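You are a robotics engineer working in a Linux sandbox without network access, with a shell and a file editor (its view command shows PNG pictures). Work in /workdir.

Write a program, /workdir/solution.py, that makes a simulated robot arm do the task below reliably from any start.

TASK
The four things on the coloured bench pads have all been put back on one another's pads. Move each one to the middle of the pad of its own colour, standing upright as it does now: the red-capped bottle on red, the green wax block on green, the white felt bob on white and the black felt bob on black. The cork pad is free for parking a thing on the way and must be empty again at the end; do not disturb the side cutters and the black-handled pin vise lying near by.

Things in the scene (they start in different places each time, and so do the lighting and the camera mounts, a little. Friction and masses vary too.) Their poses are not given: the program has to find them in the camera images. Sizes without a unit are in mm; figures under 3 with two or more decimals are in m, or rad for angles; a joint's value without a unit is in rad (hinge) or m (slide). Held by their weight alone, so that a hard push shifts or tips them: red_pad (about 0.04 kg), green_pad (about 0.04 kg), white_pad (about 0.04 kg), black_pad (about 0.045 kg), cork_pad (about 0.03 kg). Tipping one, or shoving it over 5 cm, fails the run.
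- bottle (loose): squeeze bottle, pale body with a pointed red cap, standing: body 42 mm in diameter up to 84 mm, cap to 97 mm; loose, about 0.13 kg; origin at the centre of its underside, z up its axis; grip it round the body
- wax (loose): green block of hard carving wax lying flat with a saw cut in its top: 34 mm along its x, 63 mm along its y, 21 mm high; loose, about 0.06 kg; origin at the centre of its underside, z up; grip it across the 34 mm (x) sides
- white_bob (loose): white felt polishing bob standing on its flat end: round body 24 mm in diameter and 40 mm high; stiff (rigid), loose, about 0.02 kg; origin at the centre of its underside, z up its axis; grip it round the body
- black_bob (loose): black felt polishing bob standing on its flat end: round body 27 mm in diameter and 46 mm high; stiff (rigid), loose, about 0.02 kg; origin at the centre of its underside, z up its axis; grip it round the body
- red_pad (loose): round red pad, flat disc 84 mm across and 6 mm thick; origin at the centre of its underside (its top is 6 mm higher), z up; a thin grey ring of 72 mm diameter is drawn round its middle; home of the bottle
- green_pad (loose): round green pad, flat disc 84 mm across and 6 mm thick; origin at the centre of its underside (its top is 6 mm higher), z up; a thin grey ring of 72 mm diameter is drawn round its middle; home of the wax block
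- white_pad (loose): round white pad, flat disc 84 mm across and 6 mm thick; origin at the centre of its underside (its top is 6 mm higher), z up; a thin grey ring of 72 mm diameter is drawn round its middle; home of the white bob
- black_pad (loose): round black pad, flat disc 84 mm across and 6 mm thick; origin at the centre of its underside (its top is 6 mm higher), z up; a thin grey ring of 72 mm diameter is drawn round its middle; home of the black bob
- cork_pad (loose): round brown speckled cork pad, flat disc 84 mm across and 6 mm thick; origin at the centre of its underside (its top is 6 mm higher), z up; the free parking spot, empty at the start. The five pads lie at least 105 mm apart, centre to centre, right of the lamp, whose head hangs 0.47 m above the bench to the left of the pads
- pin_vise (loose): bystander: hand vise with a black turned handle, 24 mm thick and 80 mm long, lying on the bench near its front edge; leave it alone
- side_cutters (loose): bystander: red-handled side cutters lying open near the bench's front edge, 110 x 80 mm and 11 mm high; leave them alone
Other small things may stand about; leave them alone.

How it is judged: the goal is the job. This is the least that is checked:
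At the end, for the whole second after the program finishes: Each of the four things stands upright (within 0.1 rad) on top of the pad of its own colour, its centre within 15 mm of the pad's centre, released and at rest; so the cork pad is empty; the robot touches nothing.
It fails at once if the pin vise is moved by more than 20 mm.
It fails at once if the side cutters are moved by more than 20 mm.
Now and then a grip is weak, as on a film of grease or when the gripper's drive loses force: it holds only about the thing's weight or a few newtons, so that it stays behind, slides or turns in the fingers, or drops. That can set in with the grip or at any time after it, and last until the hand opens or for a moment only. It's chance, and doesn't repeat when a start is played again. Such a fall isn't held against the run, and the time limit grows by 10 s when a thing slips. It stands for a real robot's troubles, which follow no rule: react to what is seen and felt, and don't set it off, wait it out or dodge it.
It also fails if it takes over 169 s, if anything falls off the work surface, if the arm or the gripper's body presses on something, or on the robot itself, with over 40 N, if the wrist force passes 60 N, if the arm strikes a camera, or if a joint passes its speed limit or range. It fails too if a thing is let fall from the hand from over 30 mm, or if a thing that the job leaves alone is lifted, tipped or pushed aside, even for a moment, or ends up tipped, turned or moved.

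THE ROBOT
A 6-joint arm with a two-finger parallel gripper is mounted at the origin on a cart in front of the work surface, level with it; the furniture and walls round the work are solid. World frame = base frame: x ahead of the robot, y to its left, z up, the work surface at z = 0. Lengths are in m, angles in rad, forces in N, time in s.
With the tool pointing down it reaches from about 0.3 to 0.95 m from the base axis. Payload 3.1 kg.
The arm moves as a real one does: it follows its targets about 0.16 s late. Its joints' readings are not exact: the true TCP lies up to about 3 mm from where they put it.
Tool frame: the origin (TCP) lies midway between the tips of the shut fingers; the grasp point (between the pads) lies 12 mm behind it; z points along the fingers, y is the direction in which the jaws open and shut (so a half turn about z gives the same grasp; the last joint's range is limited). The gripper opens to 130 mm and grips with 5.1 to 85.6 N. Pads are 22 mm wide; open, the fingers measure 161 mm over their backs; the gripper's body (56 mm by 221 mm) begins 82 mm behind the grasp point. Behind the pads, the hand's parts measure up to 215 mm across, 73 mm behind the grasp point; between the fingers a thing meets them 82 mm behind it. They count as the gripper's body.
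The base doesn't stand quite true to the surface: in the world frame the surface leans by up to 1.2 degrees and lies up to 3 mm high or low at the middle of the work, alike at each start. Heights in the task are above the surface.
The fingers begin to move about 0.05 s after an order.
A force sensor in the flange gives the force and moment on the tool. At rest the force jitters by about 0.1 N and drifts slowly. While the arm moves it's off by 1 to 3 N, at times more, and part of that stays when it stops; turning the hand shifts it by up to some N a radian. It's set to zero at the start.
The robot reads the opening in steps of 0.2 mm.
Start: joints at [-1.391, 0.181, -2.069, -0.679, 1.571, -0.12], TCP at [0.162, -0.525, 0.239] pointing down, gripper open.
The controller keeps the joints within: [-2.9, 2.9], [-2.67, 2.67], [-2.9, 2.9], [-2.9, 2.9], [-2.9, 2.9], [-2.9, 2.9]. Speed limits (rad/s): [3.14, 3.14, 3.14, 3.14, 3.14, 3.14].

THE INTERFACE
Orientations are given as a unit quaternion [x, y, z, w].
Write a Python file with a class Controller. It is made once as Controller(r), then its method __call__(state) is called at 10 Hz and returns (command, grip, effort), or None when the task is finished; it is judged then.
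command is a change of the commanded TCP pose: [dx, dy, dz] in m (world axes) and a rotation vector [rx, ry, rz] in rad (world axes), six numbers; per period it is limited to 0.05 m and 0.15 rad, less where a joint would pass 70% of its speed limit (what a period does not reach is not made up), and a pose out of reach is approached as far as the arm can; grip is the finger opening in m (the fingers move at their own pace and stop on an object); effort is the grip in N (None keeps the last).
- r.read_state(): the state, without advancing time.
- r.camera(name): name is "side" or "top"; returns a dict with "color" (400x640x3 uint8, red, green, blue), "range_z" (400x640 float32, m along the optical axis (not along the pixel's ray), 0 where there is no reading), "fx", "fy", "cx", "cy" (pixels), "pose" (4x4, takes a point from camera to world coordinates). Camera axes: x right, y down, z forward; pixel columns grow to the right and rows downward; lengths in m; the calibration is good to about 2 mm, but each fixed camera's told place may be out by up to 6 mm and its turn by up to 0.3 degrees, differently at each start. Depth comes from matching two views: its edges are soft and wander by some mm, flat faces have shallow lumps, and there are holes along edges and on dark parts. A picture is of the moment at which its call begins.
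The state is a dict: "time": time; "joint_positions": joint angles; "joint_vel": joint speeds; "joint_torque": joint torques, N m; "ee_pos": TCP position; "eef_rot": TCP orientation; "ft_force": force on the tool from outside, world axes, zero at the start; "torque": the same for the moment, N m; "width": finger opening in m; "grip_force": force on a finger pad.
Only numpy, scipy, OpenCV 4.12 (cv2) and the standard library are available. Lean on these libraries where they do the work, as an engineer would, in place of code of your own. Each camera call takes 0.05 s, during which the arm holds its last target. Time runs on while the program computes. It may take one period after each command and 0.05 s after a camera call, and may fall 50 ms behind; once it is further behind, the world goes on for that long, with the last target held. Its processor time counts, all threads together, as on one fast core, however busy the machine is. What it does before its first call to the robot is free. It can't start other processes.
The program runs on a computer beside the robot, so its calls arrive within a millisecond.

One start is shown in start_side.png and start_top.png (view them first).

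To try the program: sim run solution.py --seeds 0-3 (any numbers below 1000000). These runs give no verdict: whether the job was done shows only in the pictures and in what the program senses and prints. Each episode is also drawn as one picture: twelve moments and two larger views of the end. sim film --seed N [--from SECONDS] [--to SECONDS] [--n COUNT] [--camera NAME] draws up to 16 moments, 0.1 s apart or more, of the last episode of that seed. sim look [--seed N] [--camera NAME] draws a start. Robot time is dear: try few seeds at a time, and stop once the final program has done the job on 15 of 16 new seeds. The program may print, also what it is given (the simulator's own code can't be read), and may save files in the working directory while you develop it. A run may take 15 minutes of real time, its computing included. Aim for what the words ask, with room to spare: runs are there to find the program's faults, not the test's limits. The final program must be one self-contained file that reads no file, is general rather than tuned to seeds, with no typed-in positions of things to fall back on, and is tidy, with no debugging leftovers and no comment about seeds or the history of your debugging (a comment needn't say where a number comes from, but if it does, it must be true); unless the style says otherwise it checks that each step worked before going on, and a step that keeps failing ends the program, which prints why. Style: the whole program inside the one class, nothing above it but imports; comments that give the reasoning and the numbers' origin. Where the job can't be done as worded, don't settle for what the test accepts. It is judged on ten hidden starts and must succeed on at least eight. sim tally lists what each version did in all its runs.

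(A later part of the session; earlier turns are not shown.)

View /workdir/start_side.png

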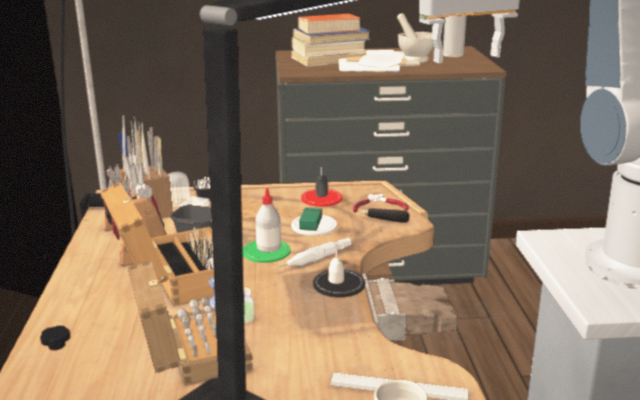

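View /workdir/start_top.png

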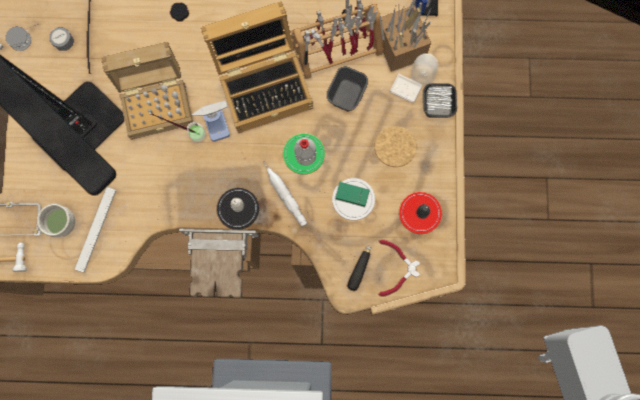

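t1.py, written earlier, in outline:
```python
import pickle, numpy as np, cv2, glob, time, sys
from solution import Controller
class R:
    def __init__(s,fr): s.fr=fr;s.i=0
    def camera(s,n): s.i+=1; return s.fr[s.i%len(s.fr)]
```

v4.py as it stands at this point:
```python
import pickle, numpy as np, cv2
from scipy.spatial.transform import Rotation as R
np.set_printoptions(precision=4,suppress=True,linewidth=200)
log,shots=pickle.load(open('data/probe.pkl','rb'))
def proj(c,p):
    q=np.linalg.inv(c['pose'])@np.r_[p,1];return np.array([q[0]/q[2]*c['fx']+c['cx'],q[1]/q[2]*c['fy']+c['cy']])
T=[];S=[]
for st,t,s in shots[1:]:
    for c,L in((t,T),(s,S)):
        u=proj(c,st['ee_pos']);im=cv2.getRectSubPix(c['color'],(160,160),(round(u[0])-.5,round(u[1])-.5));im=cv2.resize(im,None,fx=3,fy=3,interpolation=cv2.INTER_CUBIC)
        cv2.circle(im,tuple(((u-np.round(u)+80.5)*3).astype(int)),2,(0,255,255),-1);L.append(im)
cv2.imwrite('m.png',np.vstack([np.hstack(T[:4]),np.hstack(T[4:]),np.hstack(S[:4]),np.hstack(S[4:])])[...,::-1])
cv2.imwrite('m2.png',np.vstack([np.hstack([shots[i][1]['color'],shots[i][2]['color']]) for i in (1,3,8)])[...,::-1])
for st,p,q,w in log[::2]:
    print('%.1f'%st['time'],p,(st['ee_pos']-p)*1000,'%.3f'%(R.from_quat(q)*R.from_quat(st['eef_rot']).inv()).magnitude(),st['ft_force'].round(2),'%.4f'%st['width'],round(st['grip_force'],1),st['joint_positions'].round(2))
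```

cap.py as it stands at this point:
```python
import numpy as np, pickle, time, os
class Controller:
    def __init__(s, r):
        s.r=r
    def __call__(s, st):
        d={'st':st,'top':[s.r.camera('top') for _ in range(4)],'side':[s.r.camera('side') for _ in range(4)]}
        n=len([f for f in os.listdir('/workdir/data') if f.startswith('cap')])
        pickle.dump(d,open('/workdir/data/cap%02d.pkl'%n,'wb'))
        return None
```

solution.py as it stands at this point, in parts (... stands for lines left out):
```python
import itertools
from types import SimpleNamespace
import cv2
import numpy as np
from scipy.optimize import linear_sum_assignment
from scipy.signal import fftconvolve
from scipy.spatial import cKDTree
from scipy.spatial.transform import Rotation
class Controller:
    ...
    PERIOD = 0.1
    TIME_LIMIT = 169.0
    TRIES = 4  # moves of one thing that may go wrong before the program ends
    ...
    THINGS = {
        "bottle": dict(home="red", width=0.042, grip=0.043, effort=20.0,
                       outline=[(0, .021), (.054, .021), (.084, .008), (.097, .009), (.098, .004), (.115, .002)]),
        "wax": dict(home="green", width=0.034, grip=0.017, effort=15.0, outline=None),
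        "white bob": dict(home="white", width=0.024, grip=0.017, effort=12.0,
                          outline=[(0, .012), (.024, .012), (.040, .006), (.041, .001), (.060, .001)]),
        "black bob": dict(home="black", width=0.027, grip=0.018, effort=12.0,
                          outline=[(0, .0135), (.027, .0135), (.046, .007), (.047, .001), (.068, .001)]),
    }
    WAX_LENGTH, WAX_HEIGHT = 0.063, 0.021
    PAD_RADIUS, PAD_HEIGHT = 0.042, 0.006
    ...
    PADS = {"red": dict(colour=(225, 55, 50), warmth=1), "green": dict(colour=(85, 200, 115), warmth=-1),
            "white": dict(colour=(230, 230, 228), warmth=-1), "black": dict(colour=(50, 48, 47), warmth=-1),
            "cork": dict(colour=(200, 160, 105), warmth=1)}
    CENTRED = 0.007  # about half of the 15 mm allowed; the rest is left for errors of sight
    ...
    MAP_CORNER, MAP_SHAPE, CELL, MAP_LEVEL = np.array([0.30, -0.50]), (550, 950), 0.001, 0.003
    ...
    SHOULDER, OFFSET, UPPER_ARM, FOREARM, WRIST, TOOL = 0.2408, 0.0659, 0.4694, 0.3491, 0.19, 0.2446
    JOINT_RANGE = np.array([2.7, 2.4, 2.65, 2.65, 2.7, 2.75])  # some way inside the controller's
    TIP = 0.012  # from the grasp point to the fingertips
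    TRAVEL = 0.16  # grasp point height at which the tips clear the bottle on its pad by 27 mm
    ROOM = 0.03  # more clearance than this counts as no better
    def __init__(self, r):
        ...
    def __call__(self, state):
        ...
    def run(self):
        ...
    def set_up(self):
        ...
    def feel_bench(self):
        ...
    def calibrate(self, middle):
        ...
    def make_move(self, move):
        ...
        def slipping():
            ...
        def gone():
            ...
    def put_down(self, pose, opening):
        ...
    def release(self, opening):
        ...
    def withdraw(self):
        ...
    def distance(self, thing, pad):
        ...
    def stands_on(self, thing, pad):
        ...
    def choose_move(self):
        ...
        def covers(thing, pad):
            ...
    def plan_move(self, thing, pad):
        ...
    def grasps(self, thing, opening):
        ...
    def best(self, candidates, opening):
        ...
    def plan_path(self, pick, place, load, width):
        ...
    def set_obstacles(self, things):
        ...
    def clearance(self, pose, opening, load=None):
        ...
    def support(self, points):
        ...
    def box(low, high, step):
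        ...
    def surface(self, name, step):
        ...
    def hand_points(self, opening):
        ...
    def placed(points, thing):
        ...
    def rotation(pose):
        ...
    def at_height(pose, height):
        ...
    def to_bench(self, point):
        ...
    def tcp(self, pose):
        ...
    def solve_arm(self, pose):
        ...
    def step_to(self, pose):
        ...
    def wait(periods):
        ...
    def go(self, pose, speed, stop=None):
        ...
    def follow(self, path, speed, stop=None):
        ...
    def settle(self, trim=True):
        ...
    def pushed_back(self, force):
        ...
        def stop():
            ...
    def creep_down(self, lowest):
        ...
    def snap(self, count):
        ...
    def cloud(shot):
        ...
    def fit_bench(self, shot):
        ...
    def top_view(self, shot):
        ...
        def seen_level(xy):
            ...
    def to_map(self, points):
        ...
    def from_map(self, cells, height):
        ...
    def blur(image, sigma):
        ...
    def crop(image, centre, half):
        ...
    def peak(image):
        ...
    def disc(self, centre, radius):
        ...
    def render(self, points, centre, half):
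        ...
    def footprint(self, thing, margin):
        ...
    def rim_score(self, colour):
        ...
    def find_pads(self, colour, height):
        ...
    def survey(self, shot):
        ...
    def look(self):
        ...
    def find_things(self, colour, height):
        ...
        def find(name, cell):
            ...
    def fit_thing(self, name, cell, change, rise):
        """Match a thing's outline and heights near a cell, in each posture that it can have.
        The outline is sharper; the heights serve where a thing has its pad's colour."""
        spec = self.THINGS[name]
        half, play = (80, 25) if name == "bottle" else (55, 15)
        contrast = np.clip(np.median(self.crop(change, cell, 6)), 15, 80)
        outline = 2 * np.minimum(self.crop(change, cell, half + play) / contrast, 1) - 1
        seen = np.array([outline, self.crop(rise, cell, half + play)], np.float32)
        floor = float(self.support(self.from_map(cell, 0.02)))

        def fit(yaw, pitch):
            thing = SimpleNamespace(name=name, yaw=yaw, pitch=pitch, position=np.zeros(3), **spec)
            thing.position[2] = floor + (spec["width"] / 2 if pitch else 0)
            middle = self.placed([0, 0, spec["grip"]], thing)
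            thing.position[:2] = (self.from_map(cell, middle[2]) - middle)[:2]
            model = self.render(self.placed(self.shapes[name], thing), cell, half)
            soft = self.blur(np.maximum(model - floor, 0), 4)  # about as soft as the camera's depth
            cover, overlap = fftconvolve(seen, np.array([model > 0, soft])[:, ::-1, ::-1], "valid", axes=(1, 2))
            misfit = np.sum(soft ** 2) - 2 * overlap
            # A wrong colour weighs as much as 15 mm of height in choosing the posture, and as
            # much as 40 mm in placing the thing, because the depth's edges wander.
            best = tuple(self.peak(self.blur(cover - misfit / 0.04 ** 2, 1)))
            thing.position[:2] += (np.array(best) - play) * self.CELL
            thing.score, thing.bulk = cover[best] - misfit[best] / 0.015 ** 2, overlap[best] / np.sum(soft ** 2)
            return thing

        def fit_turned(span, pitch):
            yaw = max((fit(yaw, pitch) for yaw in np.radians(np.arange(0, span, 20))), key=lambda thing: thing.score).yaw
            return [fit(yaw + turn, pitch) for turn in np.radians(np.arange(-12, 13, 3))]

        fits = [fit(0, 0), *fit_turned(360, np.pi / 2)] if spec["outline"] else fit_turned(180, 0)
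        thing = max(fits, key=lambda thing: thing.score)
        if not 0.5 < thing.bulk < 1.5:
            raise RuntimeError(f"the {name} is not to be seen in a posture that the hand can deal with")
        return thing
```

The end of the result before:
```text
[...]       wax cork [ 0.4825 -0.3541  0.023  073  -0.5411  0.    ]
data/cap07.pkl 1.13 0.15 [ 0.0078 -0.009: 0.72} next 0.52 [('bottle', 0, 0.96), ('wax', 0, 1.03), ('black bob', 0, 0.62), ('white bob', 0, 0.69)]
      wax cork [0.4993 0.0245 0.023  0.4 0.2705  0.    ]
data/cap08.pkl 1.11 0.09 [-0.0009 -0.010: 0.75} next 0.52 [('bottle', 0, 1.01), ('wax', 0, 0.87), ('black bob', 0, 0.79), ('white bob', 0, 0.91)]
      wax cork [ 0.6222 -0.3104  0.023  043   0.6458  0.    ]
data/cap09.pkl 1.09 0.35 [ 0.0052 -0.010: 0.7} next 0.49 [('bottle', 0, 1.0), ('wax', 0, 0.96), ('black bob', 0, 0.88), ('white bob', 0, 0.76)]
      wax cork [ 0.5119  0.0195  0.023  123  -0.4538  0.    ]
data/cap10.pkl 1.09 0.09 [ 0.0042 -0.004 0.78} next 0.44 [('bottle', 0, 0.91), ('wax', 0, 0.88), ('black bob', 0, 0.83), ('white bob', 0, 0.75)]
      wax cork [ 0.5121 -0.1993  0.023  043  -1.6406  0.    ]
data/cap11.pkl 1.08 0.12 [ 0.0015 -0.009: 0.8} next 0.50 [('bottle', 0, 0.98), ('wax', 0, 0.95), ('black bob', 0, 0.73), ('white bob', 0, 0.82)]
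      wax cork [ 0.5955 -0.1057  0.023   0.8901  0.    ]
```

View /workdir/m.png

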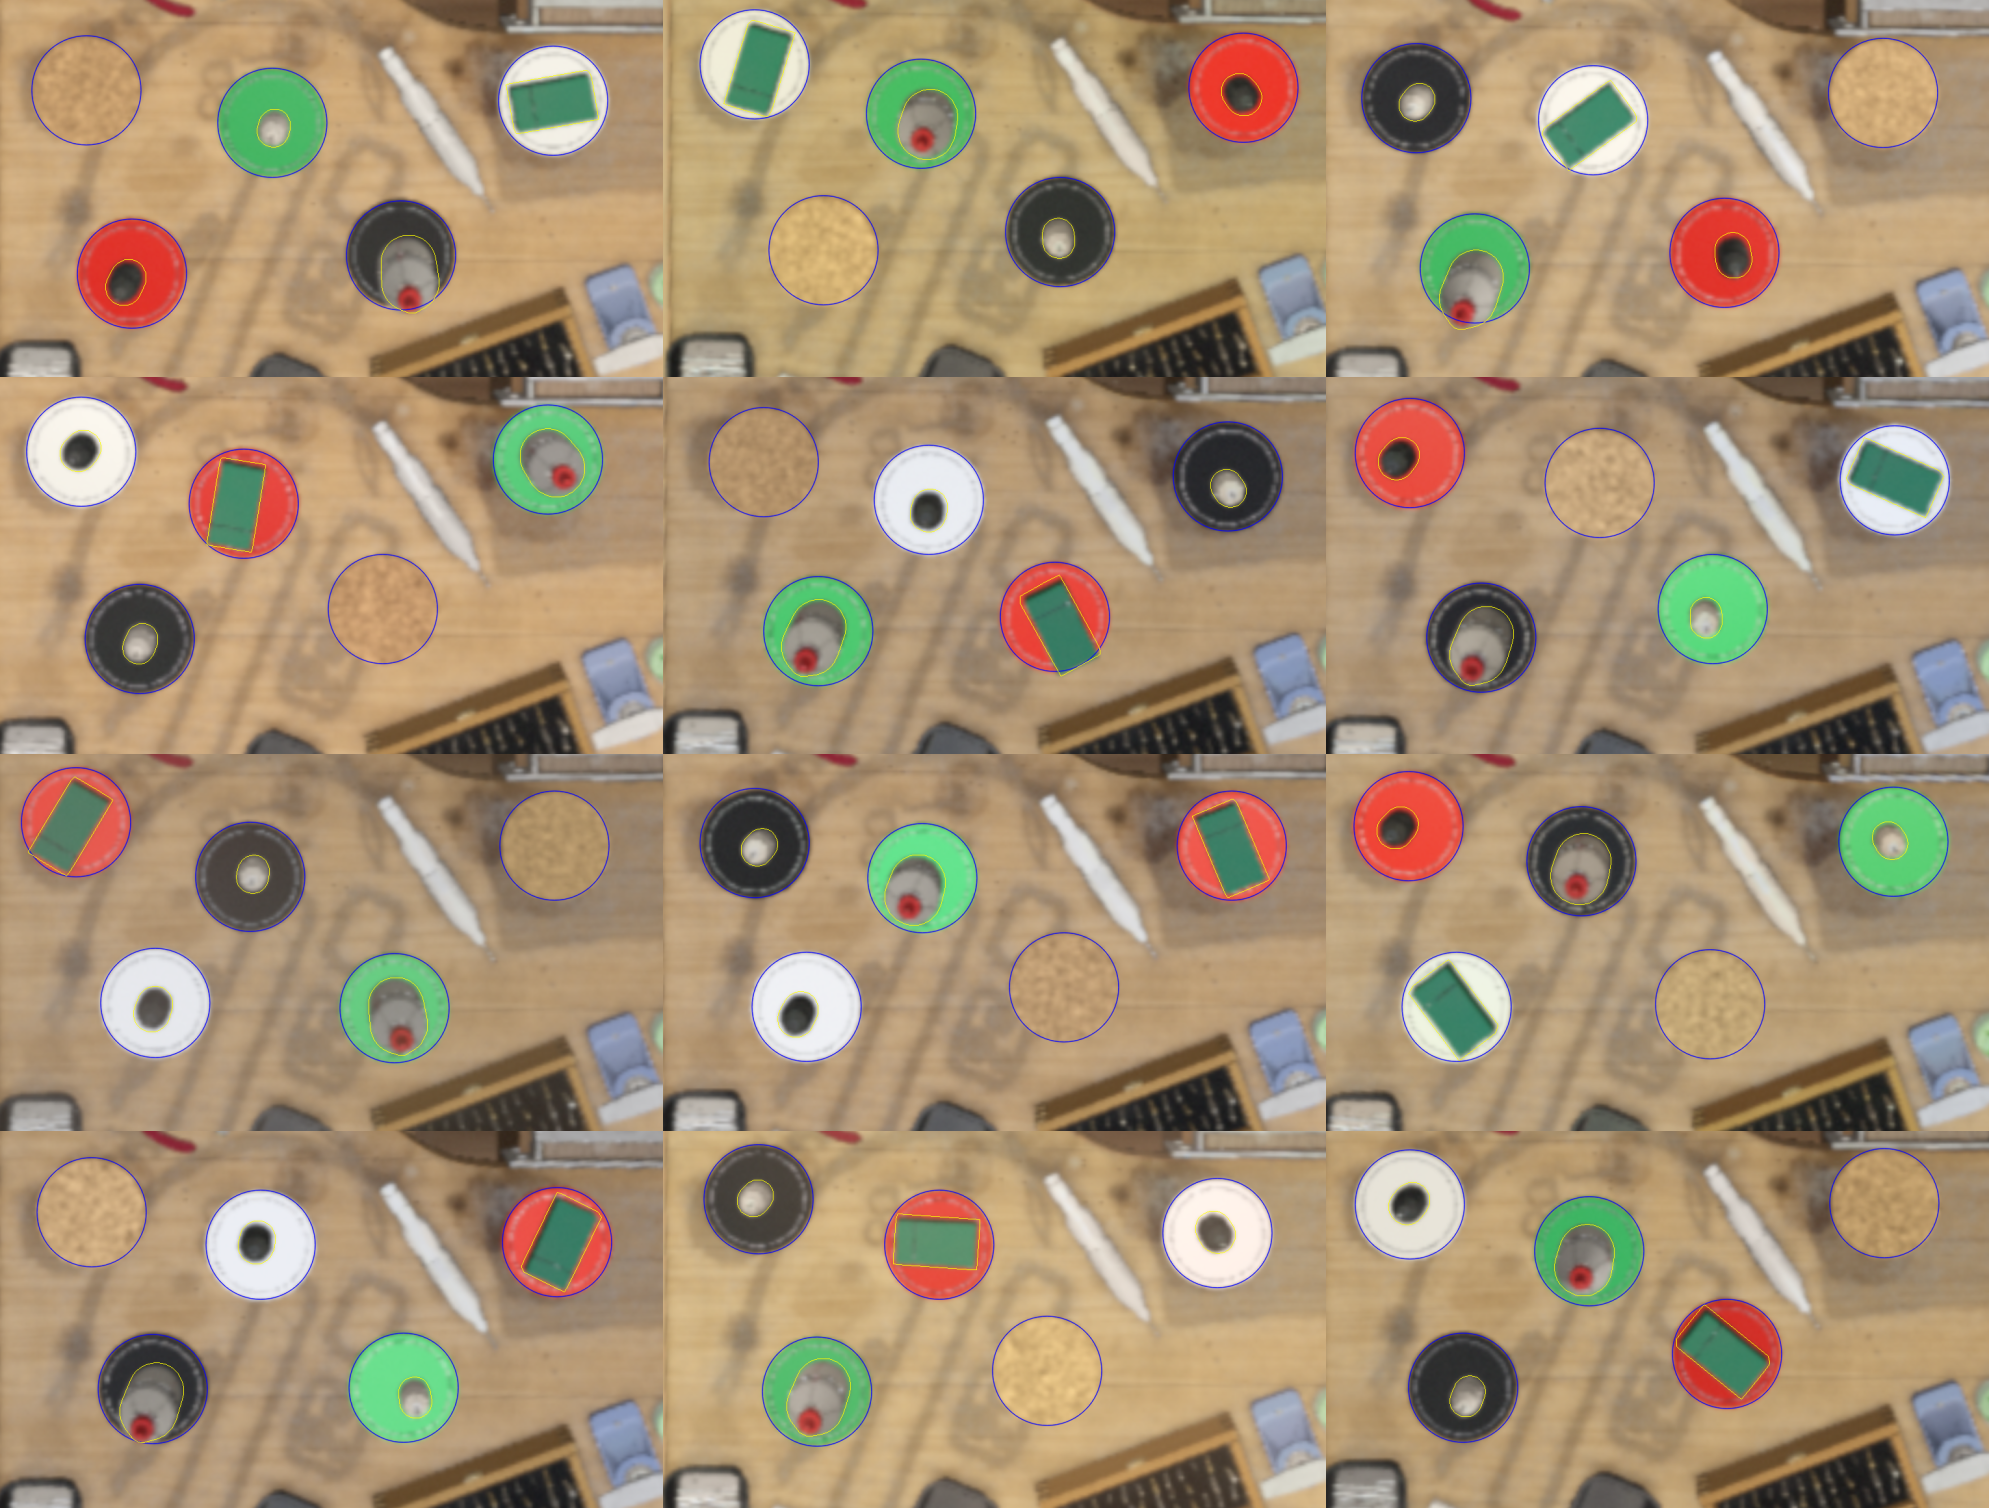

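```bash
cd /workdir; sed -i '/self.dbg/d; s/if not 0.5 < thing.bulk < 1.5/if not 0.35 < thing.bulk < 1.6/' solution.py
cat > t4.py <<'E'
from t1 import *
log,shots=pickle.load(open('data/probe.pkl','rb'));c=Controller(None)
for k,(y,t) in ((1,(0,0)),(3,(0,.8)),(5,(np.pi/2,.6)),(7,(0,-.6))):
    st=shots[k][0];pose=np.r_[st['ee_pos'],y,t];pose[:3]-=c.rotation(pose).apply([0,0,.012]);print(c.solve_arm(pose).joints-st['joint_positions'])
E
python3 t4.py
cat > wrap.txt <<'E'

import pickle, os, time
Base=Controller
class Controller(Base):
    def __init__(s,r):
        Base.__init__(s,r); s.L=[]; s.S=[]; s.M=[]; s.side=[]; s.tag=''
    def __call__(s,st):
        try: out=Base.__call__(s,st)
        except Exception:
            s.dump(); raise
        s.L.append((st,getattr(s,'pose',np.zeros(5)).copy(),s.target[0].copy(),s.opening,s.bench.copy()))
        if out is None: s.dump()
        return out
    def dump(s):
        n=len([f for f in os.listdir('/workdir/data') if f.startswith('run')])
        pickle.dump(dict(L=s.L,S=s.S,M=s.M,side=s.side,shift=s.camera_shift,seen=s.seen_bench,bench=s.bench),open('/workdir/data/run%03d.pkl'%n,'wb'))
        print('log',n,'shift',(s.camera_shift*1000).round(1),'bench',s.bench.round(4),'at middle %.1f'%(1000*s.bench@[.55,-.18,1]))
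    def snap(s,n):
        o=Base.snap(s,n); s.S.append((s.state['time'],o)); return o
    def make_move(s,m):
        s.M.append((s.state['time'],m,dict(s.pads),list(s.things)))
        return (yield from Base.make_move(s,m))
    def put_down(s,pose,o):
        s.side.append((s.state,s.r.camera('side')))
        yield from Base.put_down(s,pose,o)
E
cat solution.py wrap.txt > dev.py; time sim run dev.py --seeds 0
```

```text
[-0.0017  0.0007  0.0062  0.0128  0.0039 -0.0031]
[ 0.0003 -0.008   0.0008  0.0168 -0.0005 -0.0024]
[ 0.0024 -0.0006 -0.0004 -0.0032 -0.0059  0.0042]
[ 0.0001  0.0038  0.0069  0.0103 -0.0002  0.0021]
seed 0: stopped at 125.53 s: the program stopped with an error, or used up its computing time (125.53 s, 5.73 s of it while the program computed)
  peaks (forces smoothed over 0.04 s; joint_speed as a share of its limit): {'wrist_N': 12.67, 'joint_speed': 0.46}
  printed:
    Traceback (most recent call last):
      File "/workdir/dev.py", line 719, in __call__
        if out is None: s.dump()
                        ~~~~~~^^
      File "/workdir/dev.py", line 723, in dump
        pickle.dump(dict(L=s.L,S=s.S,M=s.M,side=s.side,shift=s.camera_shift,seen=s.seen_bench,bench=s.bench),open('/workdir/data/run%03d.pkl'%n,'wb'))
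        ~~~~~~~~~~~^^^^^^^^^^^^^^^^^^^^^^^^^^^^^^^^^^^^^^^^^^^^^^^^^^^^^^^^^^^^^^^^^^^^^^^^^^^^^^^^^^^^^^^^^^^^^^^^^^^^^^^^^^^^^^^^^^^^^^^^^^^^^^^^^^^
    OSError: [Errno 27] File too large
      8.4 s: wax to the cork pad
             it slipped as it was lifted
             the wax stands 357 mm from the middle of that pad
     19.4 s: wax to the cork pad
     34.4 s: white bob to the white pad
     48.1 s: wax to the green pad
     60.3 s: bottle to the cork pad
     73.3 s: black bob to the black pad
             the black bob lies 18 mm from the middle of that pad
     86.2 s: black bob to the black pad
             the black bob lies 26 mm from the middle of that pad
    100.8 s: black bob to the black pad
    113.4 s: bottle to the red pad
    Done at 125 s; mm from the pads' middles: bottle 2, wax 1, black bob 4, white bob 1
seed 0 drawn, picture: /workdir/pics/film_14_0.png
1 run

real	3m48.014s
user	0m0.024s
sys	0m0.012s
```

View /workdir/pics/film_14_0.png

```bash
cd /workdir; ls -la data | tail -4; sim film --seed 0 --from 10 --to 17 --n 16; sim film --seed 0 --from 76 --to 114 --n 16
```

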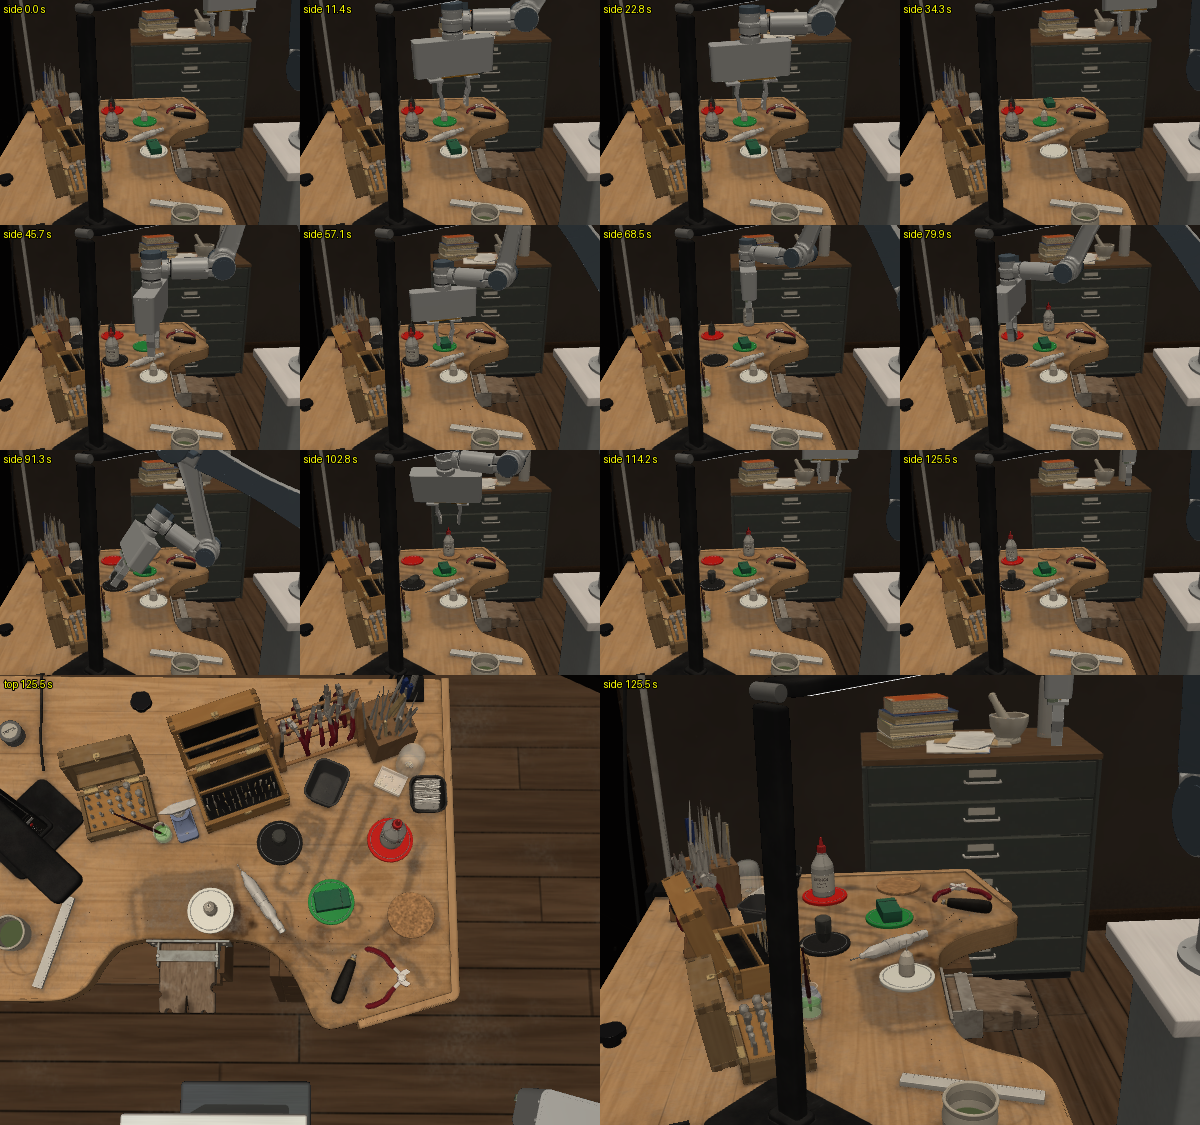

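```text
-rw-r--r-- 1 agent agent 14339314 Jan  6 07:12 cap10.pkl
-rw-r--r-- 1 agent agent 14339314 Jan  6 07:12 cap11.pkl
-rw-r--r-- 1 agent agent 32381403 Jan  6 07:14 probe.pkl
-rw-r--r-- 1 agent agent 67108864 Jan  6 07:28 run000.pkl
picture: /workdir/pics/part_0_0.png
picture: /workdir/pics/part_1_0.png
```

View /workdir/pics/part_1_0.png

```bash
cd /workdir; cat > salvage.py <<'E'
import pickle,numpy as np
u=pickle._Unpickler(open('data/run000.pkl','rb'))
try: u.load()
except Exception as e: print('err',repr(e))
ls=[v for v in u.memo.values() if isinstance(v,list)]
fr=[x for st in u.metastack+[u.stack] for x in st]
L=[v for v in u.memo.values() if isinstance(v,tuple) and len(v)==5 and isinstance(v[0],dict)]
S=[v for v in u.memo.values() if isinstance(v,tuple) and len(v)==2 and isinstance(v[1],dict) and 'color' in v[1]]
print(len(L),len(S),[s[0] for s in S])
pickle.dump(dict(L=L,S=S),open('data/run000.pkl','wb'))
E
python3 salvage.py
cat > lg.py <<'E'
import pickle,numpy as np,sys
np.set_printoptions(precision=2,suppress=True,linewidth=200)
d=pickle.load(open('data/run%03d.pkl'%int(sys.argv[1]),'rb'))
for a,b in zip(sys.argv[2::2],sys.argv[3::2]):
  for st,pose,tp,op,be in d['L']:
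    if float(a)<=st['time']<=float(b): print('%.2f'%st['time'],(pose[:3]*1000).round(1),pose[3:],'err',((st['ee_pos']-tp)*1000).round(1),'F',st['ft_force'],'w %.1f/%.1f g %.1f'%(st['width']*1000,op*1000,st['grip_force']))
  print()
E
python3 lg.py 0 4 7.5 11.5 18 
```

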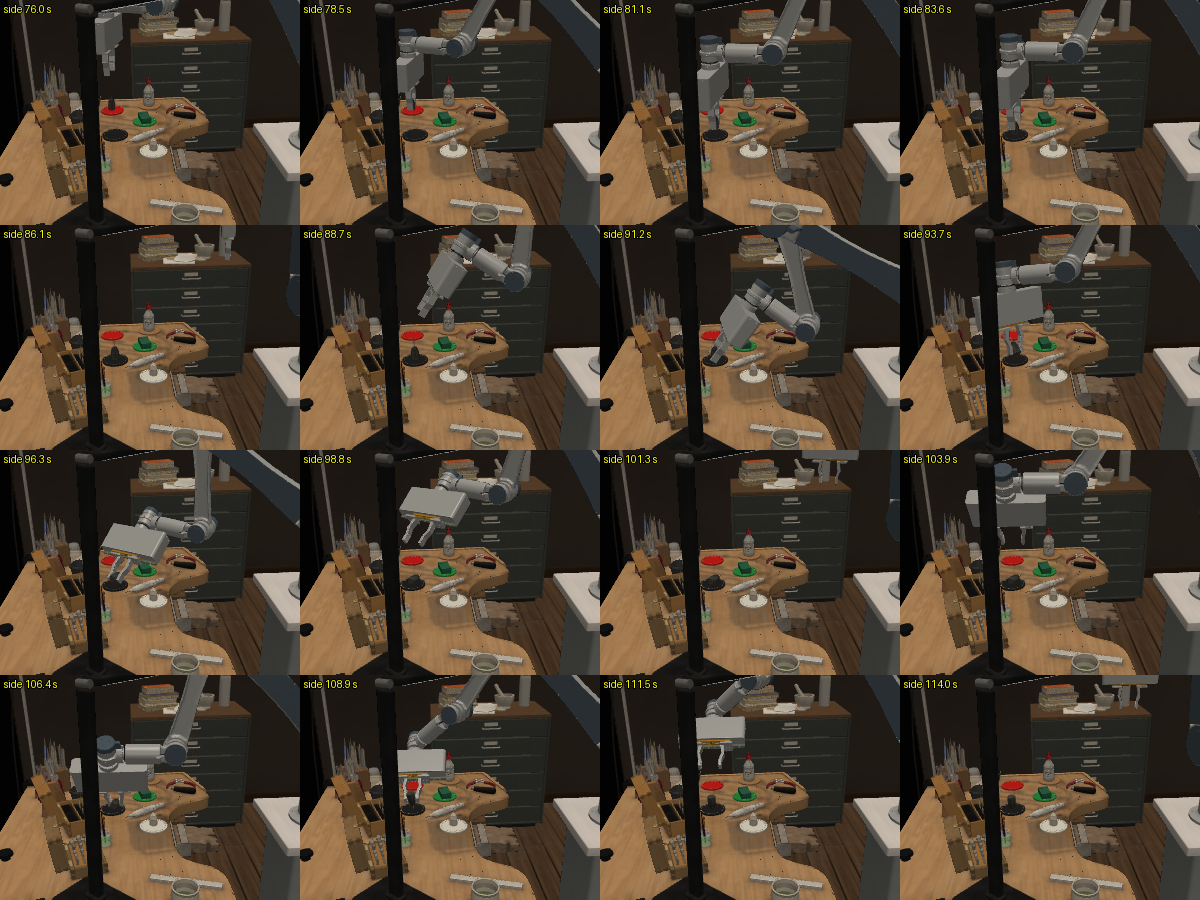

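```text
err EOFError()
1171 16 [0.0, 8.4, 19.3667, 34.375, 48.0917, 60.2833, 73.3083, 86.225, 100.7667, 113.375, 125.3333, {'time': 14.4167, 'joint_positions': array([-0.10836411,  0.67435908, -2.41234919, -1.51941528,  1.57013624,
        1.28941376]), 'joint_vel': array([ 0.0002649 ,  0.00017344,  0.00048966,  0.00027004,  0.00079243,
       -0.00012323]), 'joint_torque': array([  2.01867888, -28.22241754,   2.42408217,  -4.62634846,
         0.27857557,   0.04153002]), 'ee_pos': array([0.50724331, 0.01096337, 0.01481126]), 'eef_rot': array([ 7.65555895e-01, -6.43366921e-01,  1.63878903e-03, -7.01175018e-04]), 'ft_force': array([1.16019113, 0.09380569, 0.24645623]), 'torque': array([ 0.00776728, -0.06775684, -0.00394005]), 'grip_force': 1.3428238593041897, 'width': 0.034338}, {'time': 29.025, 'joint_positions': array([-0.71269422,  0.60331985, -2.10311767, -1.13691383,  1.56979463,
        0.68225738]), 'joint_vel': array([-0.0040597 , -0.00030867,  0.00140276,  0.00721541,  0.00871041,
       -0.00048057]), 'joint_torque': array([ -1.81881959, -25.66419598,  13.31701384,  -3.21918697,
         0.28909861,  -0.29613495]), 'ee_pos': array([ 0.49978502, -0.34512393,  0.06627707]), 'eef_rot': array([ 7.66465427e-01, -6.42285056e-01,  6.28621383e-04,  5.10473315e-04]), 'ft_force': array([ 0.85255305,  0.55649329, -0.46966367]), 'torque': array([ 0.01970608, -0.02913869, -0.00583734]), 'grip_force': 14.98185709118843, 'width': 0.034144}, {'time': 42.5417, 'joint_positions': array([-0.10471433,  0.56788461, -2.40067303, -1.39757994,  1.56971685,
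        0.15817228]), 'joint_vel': array([-2.35924932e-02, -4.77605760e-03, -9.14883449e-03, -7.68946149e-03,
       -3.16235499e-05,  4.14839742e-03]), 'joint_torque': array([  1.41796104, -31.20988236,   3.79134665,  -5.56568529,
        -0.26428285,   0.31693514]), 'ee_pos': array([0.50663036, 0.01277131, 0.04786761]), 'eef_rot': array([ 9.91373617e-01, -1.31065064e-01, -7.62294108e-05,  5.41970089e-04]), 'ft_force': array([-8.41414113, -2.61381401, -0.07804337]), 'torque': array([-0.04853062,  0.26816321,  0.06086535]), 'grip_force': 11.999481255188584, 'width': 0.023474}, {'time': 55.4333, 'joint_positions': array([-0.48748264,  0.6378818 , -2.25043146, -1.31862056,  1.56880687,
        0.90937827]), 'joint_vel': array([-1.77495940e-02,  4.60438778e-05, -3.00166821e-03, -6.37772721e-04,
       -4.17288350e-04,  4.71055123e-03]), 'joint_torque': array([  1.19605009, -34.71165775,   4.84270764,  -5.72304651,
        -0.33134537,   0.36632697]), 'ee_pos': array([ 0.5230032 , -0.20321459,  0.03541223]), 'eef_rot': array([ 7.65851526e-01, -6.43016443e-01,  7.47865769e-04,  8.57136256e-04]), 'ft_force': array([ 1.20186719, -0.13183188, -0.81467975]), 'torque': array([ 0.04042077, -0.05278156,  0.00546196]), 'grip_force': 14.989174157381058, 'width': 0.034144}, {'time': 68.6583, 'joint_positions': array([-0.7127259 ,  0.61223472, -2.1046703 , -1.14652186,  1.56942204,
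       -0.71388153]), 'joint_vel': array([-5.01723596e-03, -3.41049980e-03, -6.41999256e-03, -8.96410630e-05,
        5.62306001e-03, -2.40376210e-03]), 'joint_torque': array([ -1.76799803, -36.88932552,   7.0091428 ,  -5.80868222,
         0.28377424,  -0.23945068]), 'ee_pos': array([ 0.49964092, -0.34514515,  0.06220097]), 'eef_rot': array([ 9.99999576e-01,  5.77670201e-04, -2.93402869e-04,  6.54797329e-04]), 'ft_force': array([-9.28909234, -4.45313428, -1.13724313]), 'torque': array([-0.1353941 ,  0.30379272,  0.0820179 ]), 'grip_force': 19.9809131026268, 'width': 0.04171}]
4.00 [ 499. -344.   29.] [-0.3  0. ] err [ 0.4 -2.2 10.8] F [-9.06 -1.7  -0.88] w 0.4/0.0 g 0.0
4.10 [ 499. -344.   29.] [-0.3  0. ] err [ 0.2 -1.6  3.6] F [-7.85 -2.69 -0.79] w 0.4/0.0 g 0.0
4.20 [ 499. -344.   29.] [-0.3  0. ] err [ 0.4 -1.2  1. ] F [-7.77 -2.4   0.08] w 0.4/0.0 g 0.0
4.30 [ 499.  -344.    28.7] [-0.3  0. ] err [ 0.6 -1.1  0.8] F [-7.76 -2.32  0.08] w 0.4/0.0 g 0.0
4.40 [ 499. -344.   28.] [-0.3  0. ] err [ 0.6 -0.9  1.3] F [-8.21 -2.21  0.05] w 0.4/0.0 g 0.0
4.50 [ 499. -344.   27.] [-0.3  0. ] err [ 0.6 -0.7  2. ] F [-7.74 -2.32 -0.05] w 0.4/0.0 g 0.0
4.60 [ 499. -344.   26.] [-0.3  0. ] err [ 0.6 -0.6  2.4] F [-7.71 -2.14 -0.01] w 0.4/0.0 g 0.0
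4.70 [ 499. -344.   25.] [-0.3  0. ] err [ 0.5 -0.6  2.4] F [-8.24 -2.45  0.16] w 0.4/0.0 g 0.0
4.80 [ 499. -344.   24.] [-0.3  0. ] err [ 0.5 -0.5  2.4] F [-8.07 -2.4  -0.29] w 0.4/0.0 g 0.0
4.90 [ 499. -344.   23.] [-0.3  0. ] err [ 0.5 -0.5  2.4] F [-7.83 -2.42 -0.01] w 0.4/0.0 g 0.0
5.00 [ 499. -344.   22.] [-0.3  0. ] err [ 0.4 -0.5  2.4] F [-7.98 -2.46  0.  ] w 0.4/0.0 g 0.0
5.10 [ 499. -344.   21.] [-0.3  0. ] err [ 0.4 -0.5  2.4] F [-8.39 -2.36 -0.37] w 0.4/0.0 g 0.0
5.20 [ 499. -344.   20.] [-0.3  0. ] err [ 0.4 -0.5  2.4] F [-8.31 -2.8  -0.28] w 0.4/0.0 g 0.0
5.30 [ 499. -344.   22.] [-0.3  0. ] err [ 0.8 -0.8  0. ] F [-9.6  -0.91  6.19] w 0.4/0.0 g 3.2
5.40 [ 499.  -344.    25.9] [-0.3  0. ] err [ 1.2 -1.1 -7.9] F [-10.41  -0.14   8.96] w 0.4/0.0 g 4.6
5.50 [ 499.  -344.    41.7] [-0.3  0. ] err [  1.1  -1.1 -23.6] F [-7.39 -3.33  1.53] w 0.4/0.0 g 0.9
5.60 [ 499.  -344.    65.3] [-0.3  0. ] err [ -0.4   0.  -43.9] F [-8.41 -2.33 -1.3 ] w 0.4/0.0 g 0.0
5.70 [ 499. -344.   89.] [-0.3  0. ] err [ -1.4   0.9 -55.9] F [-8.25 -2.52 -0.96] w 0.4/0.0 g 0.0
5.80 [ 499.  -344.   112.7] [-0.3  0. ] err [ -1.2   0.8 -60.3] F [-7.12 -2.64 -0.24] w 0.4/0.0 g 0.0
5.90 [ 499.  -344.   136.3] [-0.3  0. ] err [ -0.8   0.5 -61.3] F [-7.96 -4.45  1.01] w 0.4/0.0 g 0.0
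6.00 [ 499.  -344.   152.1] [-0.3  0. ] err [ -0.7   0.3 -53.7] F [-6.45 -1.34  0.9 ] w 0.4/0.0 g 0.0
6.10 [ 499. -344.  160.] [-0.3  0. ] err [ -0.4   0.1 -38.4] F [-7.33 -1.46  1.34] w 0.4/0.0 g 0.0
6.20 [ 499.2 -337.5  160. ] [-0.3   0.02] err [ -0.7  -6.4 -19.5] F [-8.16 -2.56  1.53] w 0.4/0.0 g 0.0
6.30 [ 499.5 -324.4  160. ] [-0.3   0.07] err [ -1.5 -19.   -7.5] F [-8.86 -4.06  1.08] w 0.4/0.0 g 0.0
6.40 [ 499.9 -305.8  160. ] [-0.29  0.14] err [ -1.5 -34.   -1.9] F [-7.77 -3.77 -0.23] w 0.4/0.0 g 0.0
6.50 [ 500.3 -288.1  160. ] [-0.29  0.21] err [ -1.9 -41.7  -1.1] F [-9.28 -4.05 -0.89] w 0.4/0.0 g 0.0
6.60 [ 500.7 -271.4  160. ] [-0.29  0.28] err [ -1.7 -43.3  -1.5] F [-8.5  -3.78 -1.31] w 0.4/0.0 g 0.0
6.70 [ 501.  -255.5  160. ] [-0.28  0.34] err [ -1.4 -42.3  -0.6] F [-5.31 -2.97  0.34] w 0.4/0.0 g 0.0
6.80 [ 501.4 -240.4  160. ] [-0.28  0.39] err [ -1.  -40.5  -0.3] F [-8.21 -3.26 -2.31] w 0.4/0.0 g 0.0
6.90 [ 501.7 -226.2  160. ] [-0.28  0.45] err [ -0.8 -38.4  -0.3] F [-8.4  -2.83 -0.  ] w 0.4/0.0 g 0.0
7.00 [ 502.  -212.5  160. ] [-0.27  0.5 ] err [ -0.7 -36.7  -0.4] F [-7.36 -2.55 -2.26] w 0.4/0.0 g 0.0
7.10 [ 502.3 -199.3  160. ] [-0.27  0.55] err [ -0.5 -35.4  -0.4] F [-6.74 -2.25 -2.04] w 0.4/0.0 g 0.0
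7.20 [ 502.6 -186.3  160. ] [-0.27  0.6 ] err [ -0.4 -34.3  -0.5] F [-7.53 -2.84 -3.25] w 0.4/0.0 g 0.0
7.30 [ 502.9 -173.5  160. ] [-0.27  0.65] err [ -0.3 -33.7  -0.5] F [-6.9  -3.21 -4.33] w 0.4/0.0 g 0.0
7.40 [ 503.2 -160.4  160. ] [-0.26  0.7 ] err [ -0.2 -33.6  -0.5] F [-6.81 -2.62 -2.71] w 0.4/0.0 g 0.0
7.50 [ 503.5 -146.9  160. ] [-0.26  0.75] err [ -0.2 -34.3  -0.5] F [-6.55 -2.92 -4.02] w 0.4/0.0 g 0.0

11.52 [505.3  11.7 160. ] [-1.4  0. ] err [-3.7  1.  -3.2] F [ 0.44 -0.2  -1.13] w 59.9/60.0 g 0.0
11.62 [505.3  11.7 160. ] [-1.4  0. ] err [-2.   1.3 -1.8] F [ 0.5  -0.35 -0.01] w 59.9/60.0 g 0.0
11.72 [505.3  11.7 160. ] [-1.4  0. ] err [-0.7  0.  -0.7] F [ 0.95 -0.48  0.01] w 59.9/60.0 g 0.0
11.82 [505.3  11.7 156.7] [-1.4  0. ] err [-0.  -1.9  3.2] F [ 1.19 -1.47 -0.34] w 59.9/60.0 g 0.0
11.92 [505.3  11.7 150.2] [-1.4  0. ] err [ 0.3 -1.6 10. ] F [ 1.29 -0.2  -0.9 ] w 59.9/60.0 g 0.0
12.02 [505.3  11.7 140.4] [-1.4  0. ] err [ 2.8 -2.3 20.4] F [ 1.29 -0.77 -0.09] w 59.9/60.0 g 0.0
12.12 [505.3  11.7 130.6] [-1.4  0. ] err [ 3.4 -2.  25.5] F [ 1.47 -0.42  0.89] w 59.9/60.0 g 0.0
12.22 [505.3  11.7 120.9] [-1.4  0. ] err [ 2.8 -1.6 26.4] F [ 0.94 -0.6   0.6 ] w 59.9/60.0 g 0.0
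12.32 [505.3  11.7 111.1] [-1.4  0. ] err [ 2.7 -1.5 26.7] F [ 1.35  0.29 -0.3 ] w 59.9/60.0 g 0.0
12.42 [505.3  11.7 101.3] [-1.4  0. ] err [ 2.7 -1.4 26.7] F [-0.14  1.11 -0.15] w 59.9/60.0 g 0.0
12.52 [505.3  11.7  91.5] [-1.4  0. ] err [ 2.7 -1.4 26.7] F [ 0.91  1.12 -0.3 ] w 59.9/60.0 g 0.0
12.62 [505.3  11.7  81.7] [-1.4  0. ] err [ 2.7 -1.4 26.7] F [0.6  0.35 0.85] w 59.9/60.0 g 0.0
12.72 [505.3  11.7  71.9] [-1.4  0. ] err [ 2.7 -1.4 26.7] F [ 0.45 -0.69 -0.35] w 59.9/60.0 g 0.0
12.82 [505.3  11.7  62.1] [-1.4  0. ] err [ 2.8 -1.4 26.6] F [ 0.53 -0.55 -0.39] w 59.9/60.0 g 0.0
12.92 [505.3  11.7  52.4] [-1.4  0. ] err [ 2.8 -1.4 26.6] F [ 0.97 -0.7  -0.45] w 59.9/60.0 g 0.0
13.02 [505.3  11.7  42.6] [-1.4  0. ] err [ 2.8 -1.4 26.6] F [ 1.75 -1.37 -0.38] w 59.9/60.0 g 0.0
13.12 [505.3  11.7  32.8] [-1.4  0. ] err [ 2.8 -1.4 26.6] F [0.33 0.49 0.41] w 59.9/60.0 g 0.0
13.22 [505.3  11.7  26.3] [-1.4  0. ] err [ 2.8 -1.5 23.3] F [ 0.74 -0.48  0.6 ] w 59.9/60.0 g 0.0
13.32 [505.3  11.7  23. ] [-1.4  0. ] err [ 2.7 -1.4 16.9] F [ 1.21 -0.81 -0.39] w 59.9/60.0 g 0.0
13.42 [505.3  11.7  23. ] [-1.4  0. ] err [ 2.4 -1.4  9.1] F [ 1.2   0.62 -0.22] w 59.9/60.0 g 0.0
13.52 [505.3  11.7  23. ] [-1.4  0. ] err [ 2.1 -1.3  4.2] F [ 0.48  0.77 -0.33] w 59.9/60.0 g 0.0
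13.62 [505.3  11.7  23. ] [-1.4  0. ] err [ 2.1 -1.1  2.4] F [ 0.95  0.04 -0.39] w 59.9/60.0 g 0.0
13.72 [505.3  11.7  23. ] [-1.4  0. ] err [ 2.1 -1.   2. ] F [ 0.88 -0.19 -0.13] w 59.9/49.3 g 0.0
13.82 [505.3  11.7  23. ] [-1.4  0. ] err [ 2.1 -0.9  1.9] F [ 1.27 -0.4  -0.06] w 54.5/38.7 g 0.0
13.92 [505.3  11.7  23. ] [-1.4  0. ] err [ 2.  -0.9  1.8] F [ 0.83 -0.4  -0.05] w 44.4/28.0 g 0.0
14.02 [505.3  11.7  23. ] [-1.4  0. ] err [ 1.9 -0.8  1.7] F [ 1.12 -0.28 -0.19] w 34.1/28.0 g 15.3
14.12 [505.3  11.7  23. ] [-1.4  0. ] err [ 1.9 -0.8  1.7] F [ 1.03 -0.58  0.69] w 34.1/28.0 g 15.0
14.22 [505.3  11.7  23. ] [-1.4  0. ] err [ 1.9 -0.8  1.7] F [ 1.14 -0.45  0.5 ] w 34.1/28.0 g 11.2
14.32 [505.3  11.7  25.1] [-1.4  0. ] err [ 1.9 -0.8 -0.4] F [ 0.96 -0.1   0.25] w 34.3/28.0 g 1.4
14.42 [505.3  11.7  25.1] [-1.4  0. ] err [ 1.9 -0.8 -0.4] F [1.16 0.09 0.25] w 34.3/28.0 g 1.3
14.57 [505.3  11.7  25.1] [-1.4  0. ] err [ 1.8 -0.7  0.3] F [ 1.09 -0.42  0.11] w 34.3/28.0 g 1.3
14.67 [505.3  11.7  25.1] [-1.4  0. ] err [ 1.7 -0.7  0.7] F [ 1.09 -0.35 -0.16] w 34.3/28.0 g 1.3
14.77 [505.3  11.7  25.1] [-1.4  0. ] err [ 1.7 -0.7  1.1] F [ 1.27 -0.05 -0.22] w 34.3/28.0 g 1.3
14.87 [505.3  11.7  25.1] [-1.4  0. ] err [ 1.7 -0.7  1.3] F [ 0.88 -0.08 -0.61] w 34.3/28.0 g 1.3
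14.97 [505.3  11.7  24.8] [-1.4  0. ] err [ 1.7 -0.7  1.7] F [ 0.92 -0.28 -0.23] w 34.3/28.0 g 1.3
15.07 [505.3  11.7  24.2] [-1.4  0. ] err [ 1.7 -0.7  2.3] F [ 0.84 -0.08 -0.35] w 34.3/28.0 g 1.3
15.17 [505.3  11.7  23.4] [-1.4  0. ] err [ 1.7 -0.7  3.2] F [ 0.78 -0.16 -0.23] w 34.3/28.0 g 1.3
15.27 [505.3  11.7  22.5] [-1.4  0. ] err [ 1.7 -0.7  4. ] F [ 1.01 -0.3  -0.25] w 34.3/28.0 g 1.3
15.37 [505.3  11.7  21.7] [-1.4  0. ] err [ 1.7 -0.7  4.4] F [ 0.78 -0.25 -0.25] w 34.3/28.0 g 1.3
15.47 [505.3  11.7  20.8] [-1.4  0. ] err [ 1.9 -0.8  4.4] F [ 0.75 -0.3  -0.16] w 34.3/28.0 g 1.3
15.57 [505.3  11.7  20.3] [-1.4  0. ] err [ 2.  -0.8  3.9] F [ 0.96 -0.48 -0.04] w 34.3/28.0 g 1.3
15.67 [505.3  11.7  20. ] [-1.4  0. ] err [ 2.  -0.8  3.2] F [ 1.35 -0.25 -0.31] w 34.3/28.0 g 1.3
15.77 [505.3  11.7  20. ] [-1.4  0. ] err [ 2.  -0.8  2.4] F [ 1.21 -0.27  0.16] w 34.3/28.0 g 1.3
15.87 [505.3  11.7  20. ] [-1.4  0. ] err [ 2.1 -0.8  1.9] F [ 0.93  0.15 -0.06] w 34.3/42.9 g 1.3
15.97 [505.3  11.7  20. ] [-1.4  0. ] err [ 2.1 -0.7  1.8] F [ 1.13  0.17 -0.2 ] w 39.0/51.4 g 0.0
16.07 [505.3  11.7  20. ] [-1.4  0. ] err [ 2.1 -0.8  1.7] F [ 1.2  -0.18 -0.3 ] w 47.1/60.0 g 0.0
16.17 [505.3  11.7  20. ] [-1.4  0. ] err [ 2.  -0.7  1.7] F [ 1.03 -0.06 -0.07] w 55.7/60.0 g 0.0
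16.27 [505.3  11.7  20. ] [-1.4  0. ] err [ 1.9 -0.7  1.6] F [ 1.06 -0.31  0.03] w 59.6/60.0 g 0.0
16.37 [505.3  11.7  26.7] [-1.4  0. ] err [ 1.9 -0.7 -5. ] F [ 1.11 -0.05  0.03] w 59.9/60.0 g 0.0
16.47 [505.3  11.7  40. ] [-1.4  0. ] err [  1.9  -0.7 -18.3] F [ 0.72  0.01 -1.05] w 59.9/60.0 g 0.0
16.57 [505.3  11.7  60. ] [-1.4  0. ] err [  1.1  -0.7 -34.8] F [ 0.8   0.02 -1.4 ] w 59.9/60.0 g 0.0
16.67 [505.3  11.7  80. ] [-1.4  0. ] err [ -0.2  -0.5 -45. ] F [ 0.48  0.53 -0.76] w 59.9/60.0 g 0.0
16.77 [505.3  11.7 100. ] [-1.4  0. ] err [  0.   -0.5 -48.7] F [ 0.19 -0.16 -0.48] w 59.9/60.0 g 0.0
16.87 [505.3  11.7 120. ] [-1.4  0. ] err [  0.4  -0.6 -49.7] F [ 1.86 -0.7  -0.19] w 59.9/60.0 g 0.0
16.97 [505.3  11.7 140. ] [-1.4  0. ] err [  0.5  -0.6 -50. ] F [ 0.33 -1.04 -0.17] w 59.9/60.0 g 0.0
17.07 [505.3  11.7 153.3] [-1.4  0. ] err [  0.6  -0.6 -43.5] F [ 1.08 -1.83 -0.24] w 59.9/60.0 g 0.0
17.17 [505.3  11.7 160. ] [-1.4  0. ] err [  0.8  -0.6 -30.6] F [0.97 0.41 1.55] w 59.9/60.0 g 0.0
17.27 [500.7   4.6 161.1] [-1.4  0. ] err [  5.4   6.6 -15.9] F [ 1.   -0.53  1.38] w 59.9/60.0 g 0.0
17.37 [491.6  -9.7 163.4] [-1.4  0. ] err [14.1 20.9 -8.4] F [ 1.44 -0.25  0.05] w 59.9/60.0 g 0.0
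17.47 [477.9 -31.2 166.8] [-1.4  0. ] err [25.9 40.5 -6.6] F [ 2.63  2.64 -0.89] w 59.9/60.0 g 0.0
17.57 [459.6 -59.8 171.3] [-1.4  0. ] err [38.2 56.7 -7.6] F [ 1.33  3.9  -2.38] w 59.9/60.0 g 0.0
17.67 [436.8 -95.6 177. ] [-1.4  0. ] err [ 49.6  73.7 -10.4] F [ 0.48  2.4  -0.59] w 59.9/60.0 g 0.0
17.77 [ 413.9 -131.3  182.7] [-1.4  0. ] err [ 56.9  83.8 -12. ] F [ 0.82  1.24 -1.52] w 59.9/60.0 g 0.0
17.87 [ 391.  -167.1  188.3] [-1.4  0. ] err [ 60.   87.3 -12.5] F [ 2.32  2.24 -0.6 ] w 59.9/60.0 g 0.0
17.97 [ 368.2 -202.9  194. ] [-1.4  0. ] err [ 61.2  88.1 -12.6] F [0.87 2.74 1.6 ] w 59.9/60.0 g 0.0
```

```bash
cd /workdir; cat > t5.py <<'E'
from t1 import *
d=pickle.load(open('data/run000.pkl','rb'));S=[s for s in d['S'] if not isinstance(s[0],dict)]
c=Controller(None);c.seen_bench=c.fit_bench(S[0][1]);c.survey(S[0][1])
f=lambda a,lo,hi:cv2.applyColorMap(np.clip((a-lo)/(hi-lo)*255,0,255).astype(np.uint8),cv2.COLORMAP_TURBO)
T=[]
for k,pad in ((0,'red'),(7,'black'),(8,'black'),(9,'black'),(10,'black'),(10,'white')):
    col,h=c.top_view(S[k][1]);cell=np.round((c.pads[pad]-c.MAP_CORNER)*1000)
    a=c.crop(col,cell,52);g=a.mean(2);m=np.median(g[20:-20,20:-20])
    T.append(np.vstack([cv2.resize(x,None,fx=3,fy=3) for x in(np.clip(a,0,255).astype(np.uint8)[...,::-1],cv2.cvtColor(np.clip((g-m)*6+128,0,255).astype(np.uint8),cv2.COLOR_GRAY2BGR),f(c.crop(h,cell,52),0,.055))]))
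    print(c.blur(c.crop(h,cell,40),3).max())
cv2.imwrite('m.png',np.hstack(T))
E
python3 t5.py
```

View /workdir/m.png

```text
0.0452781
0.04733741
0.031250082
0.048784494
0.048095487
0.039425075
```

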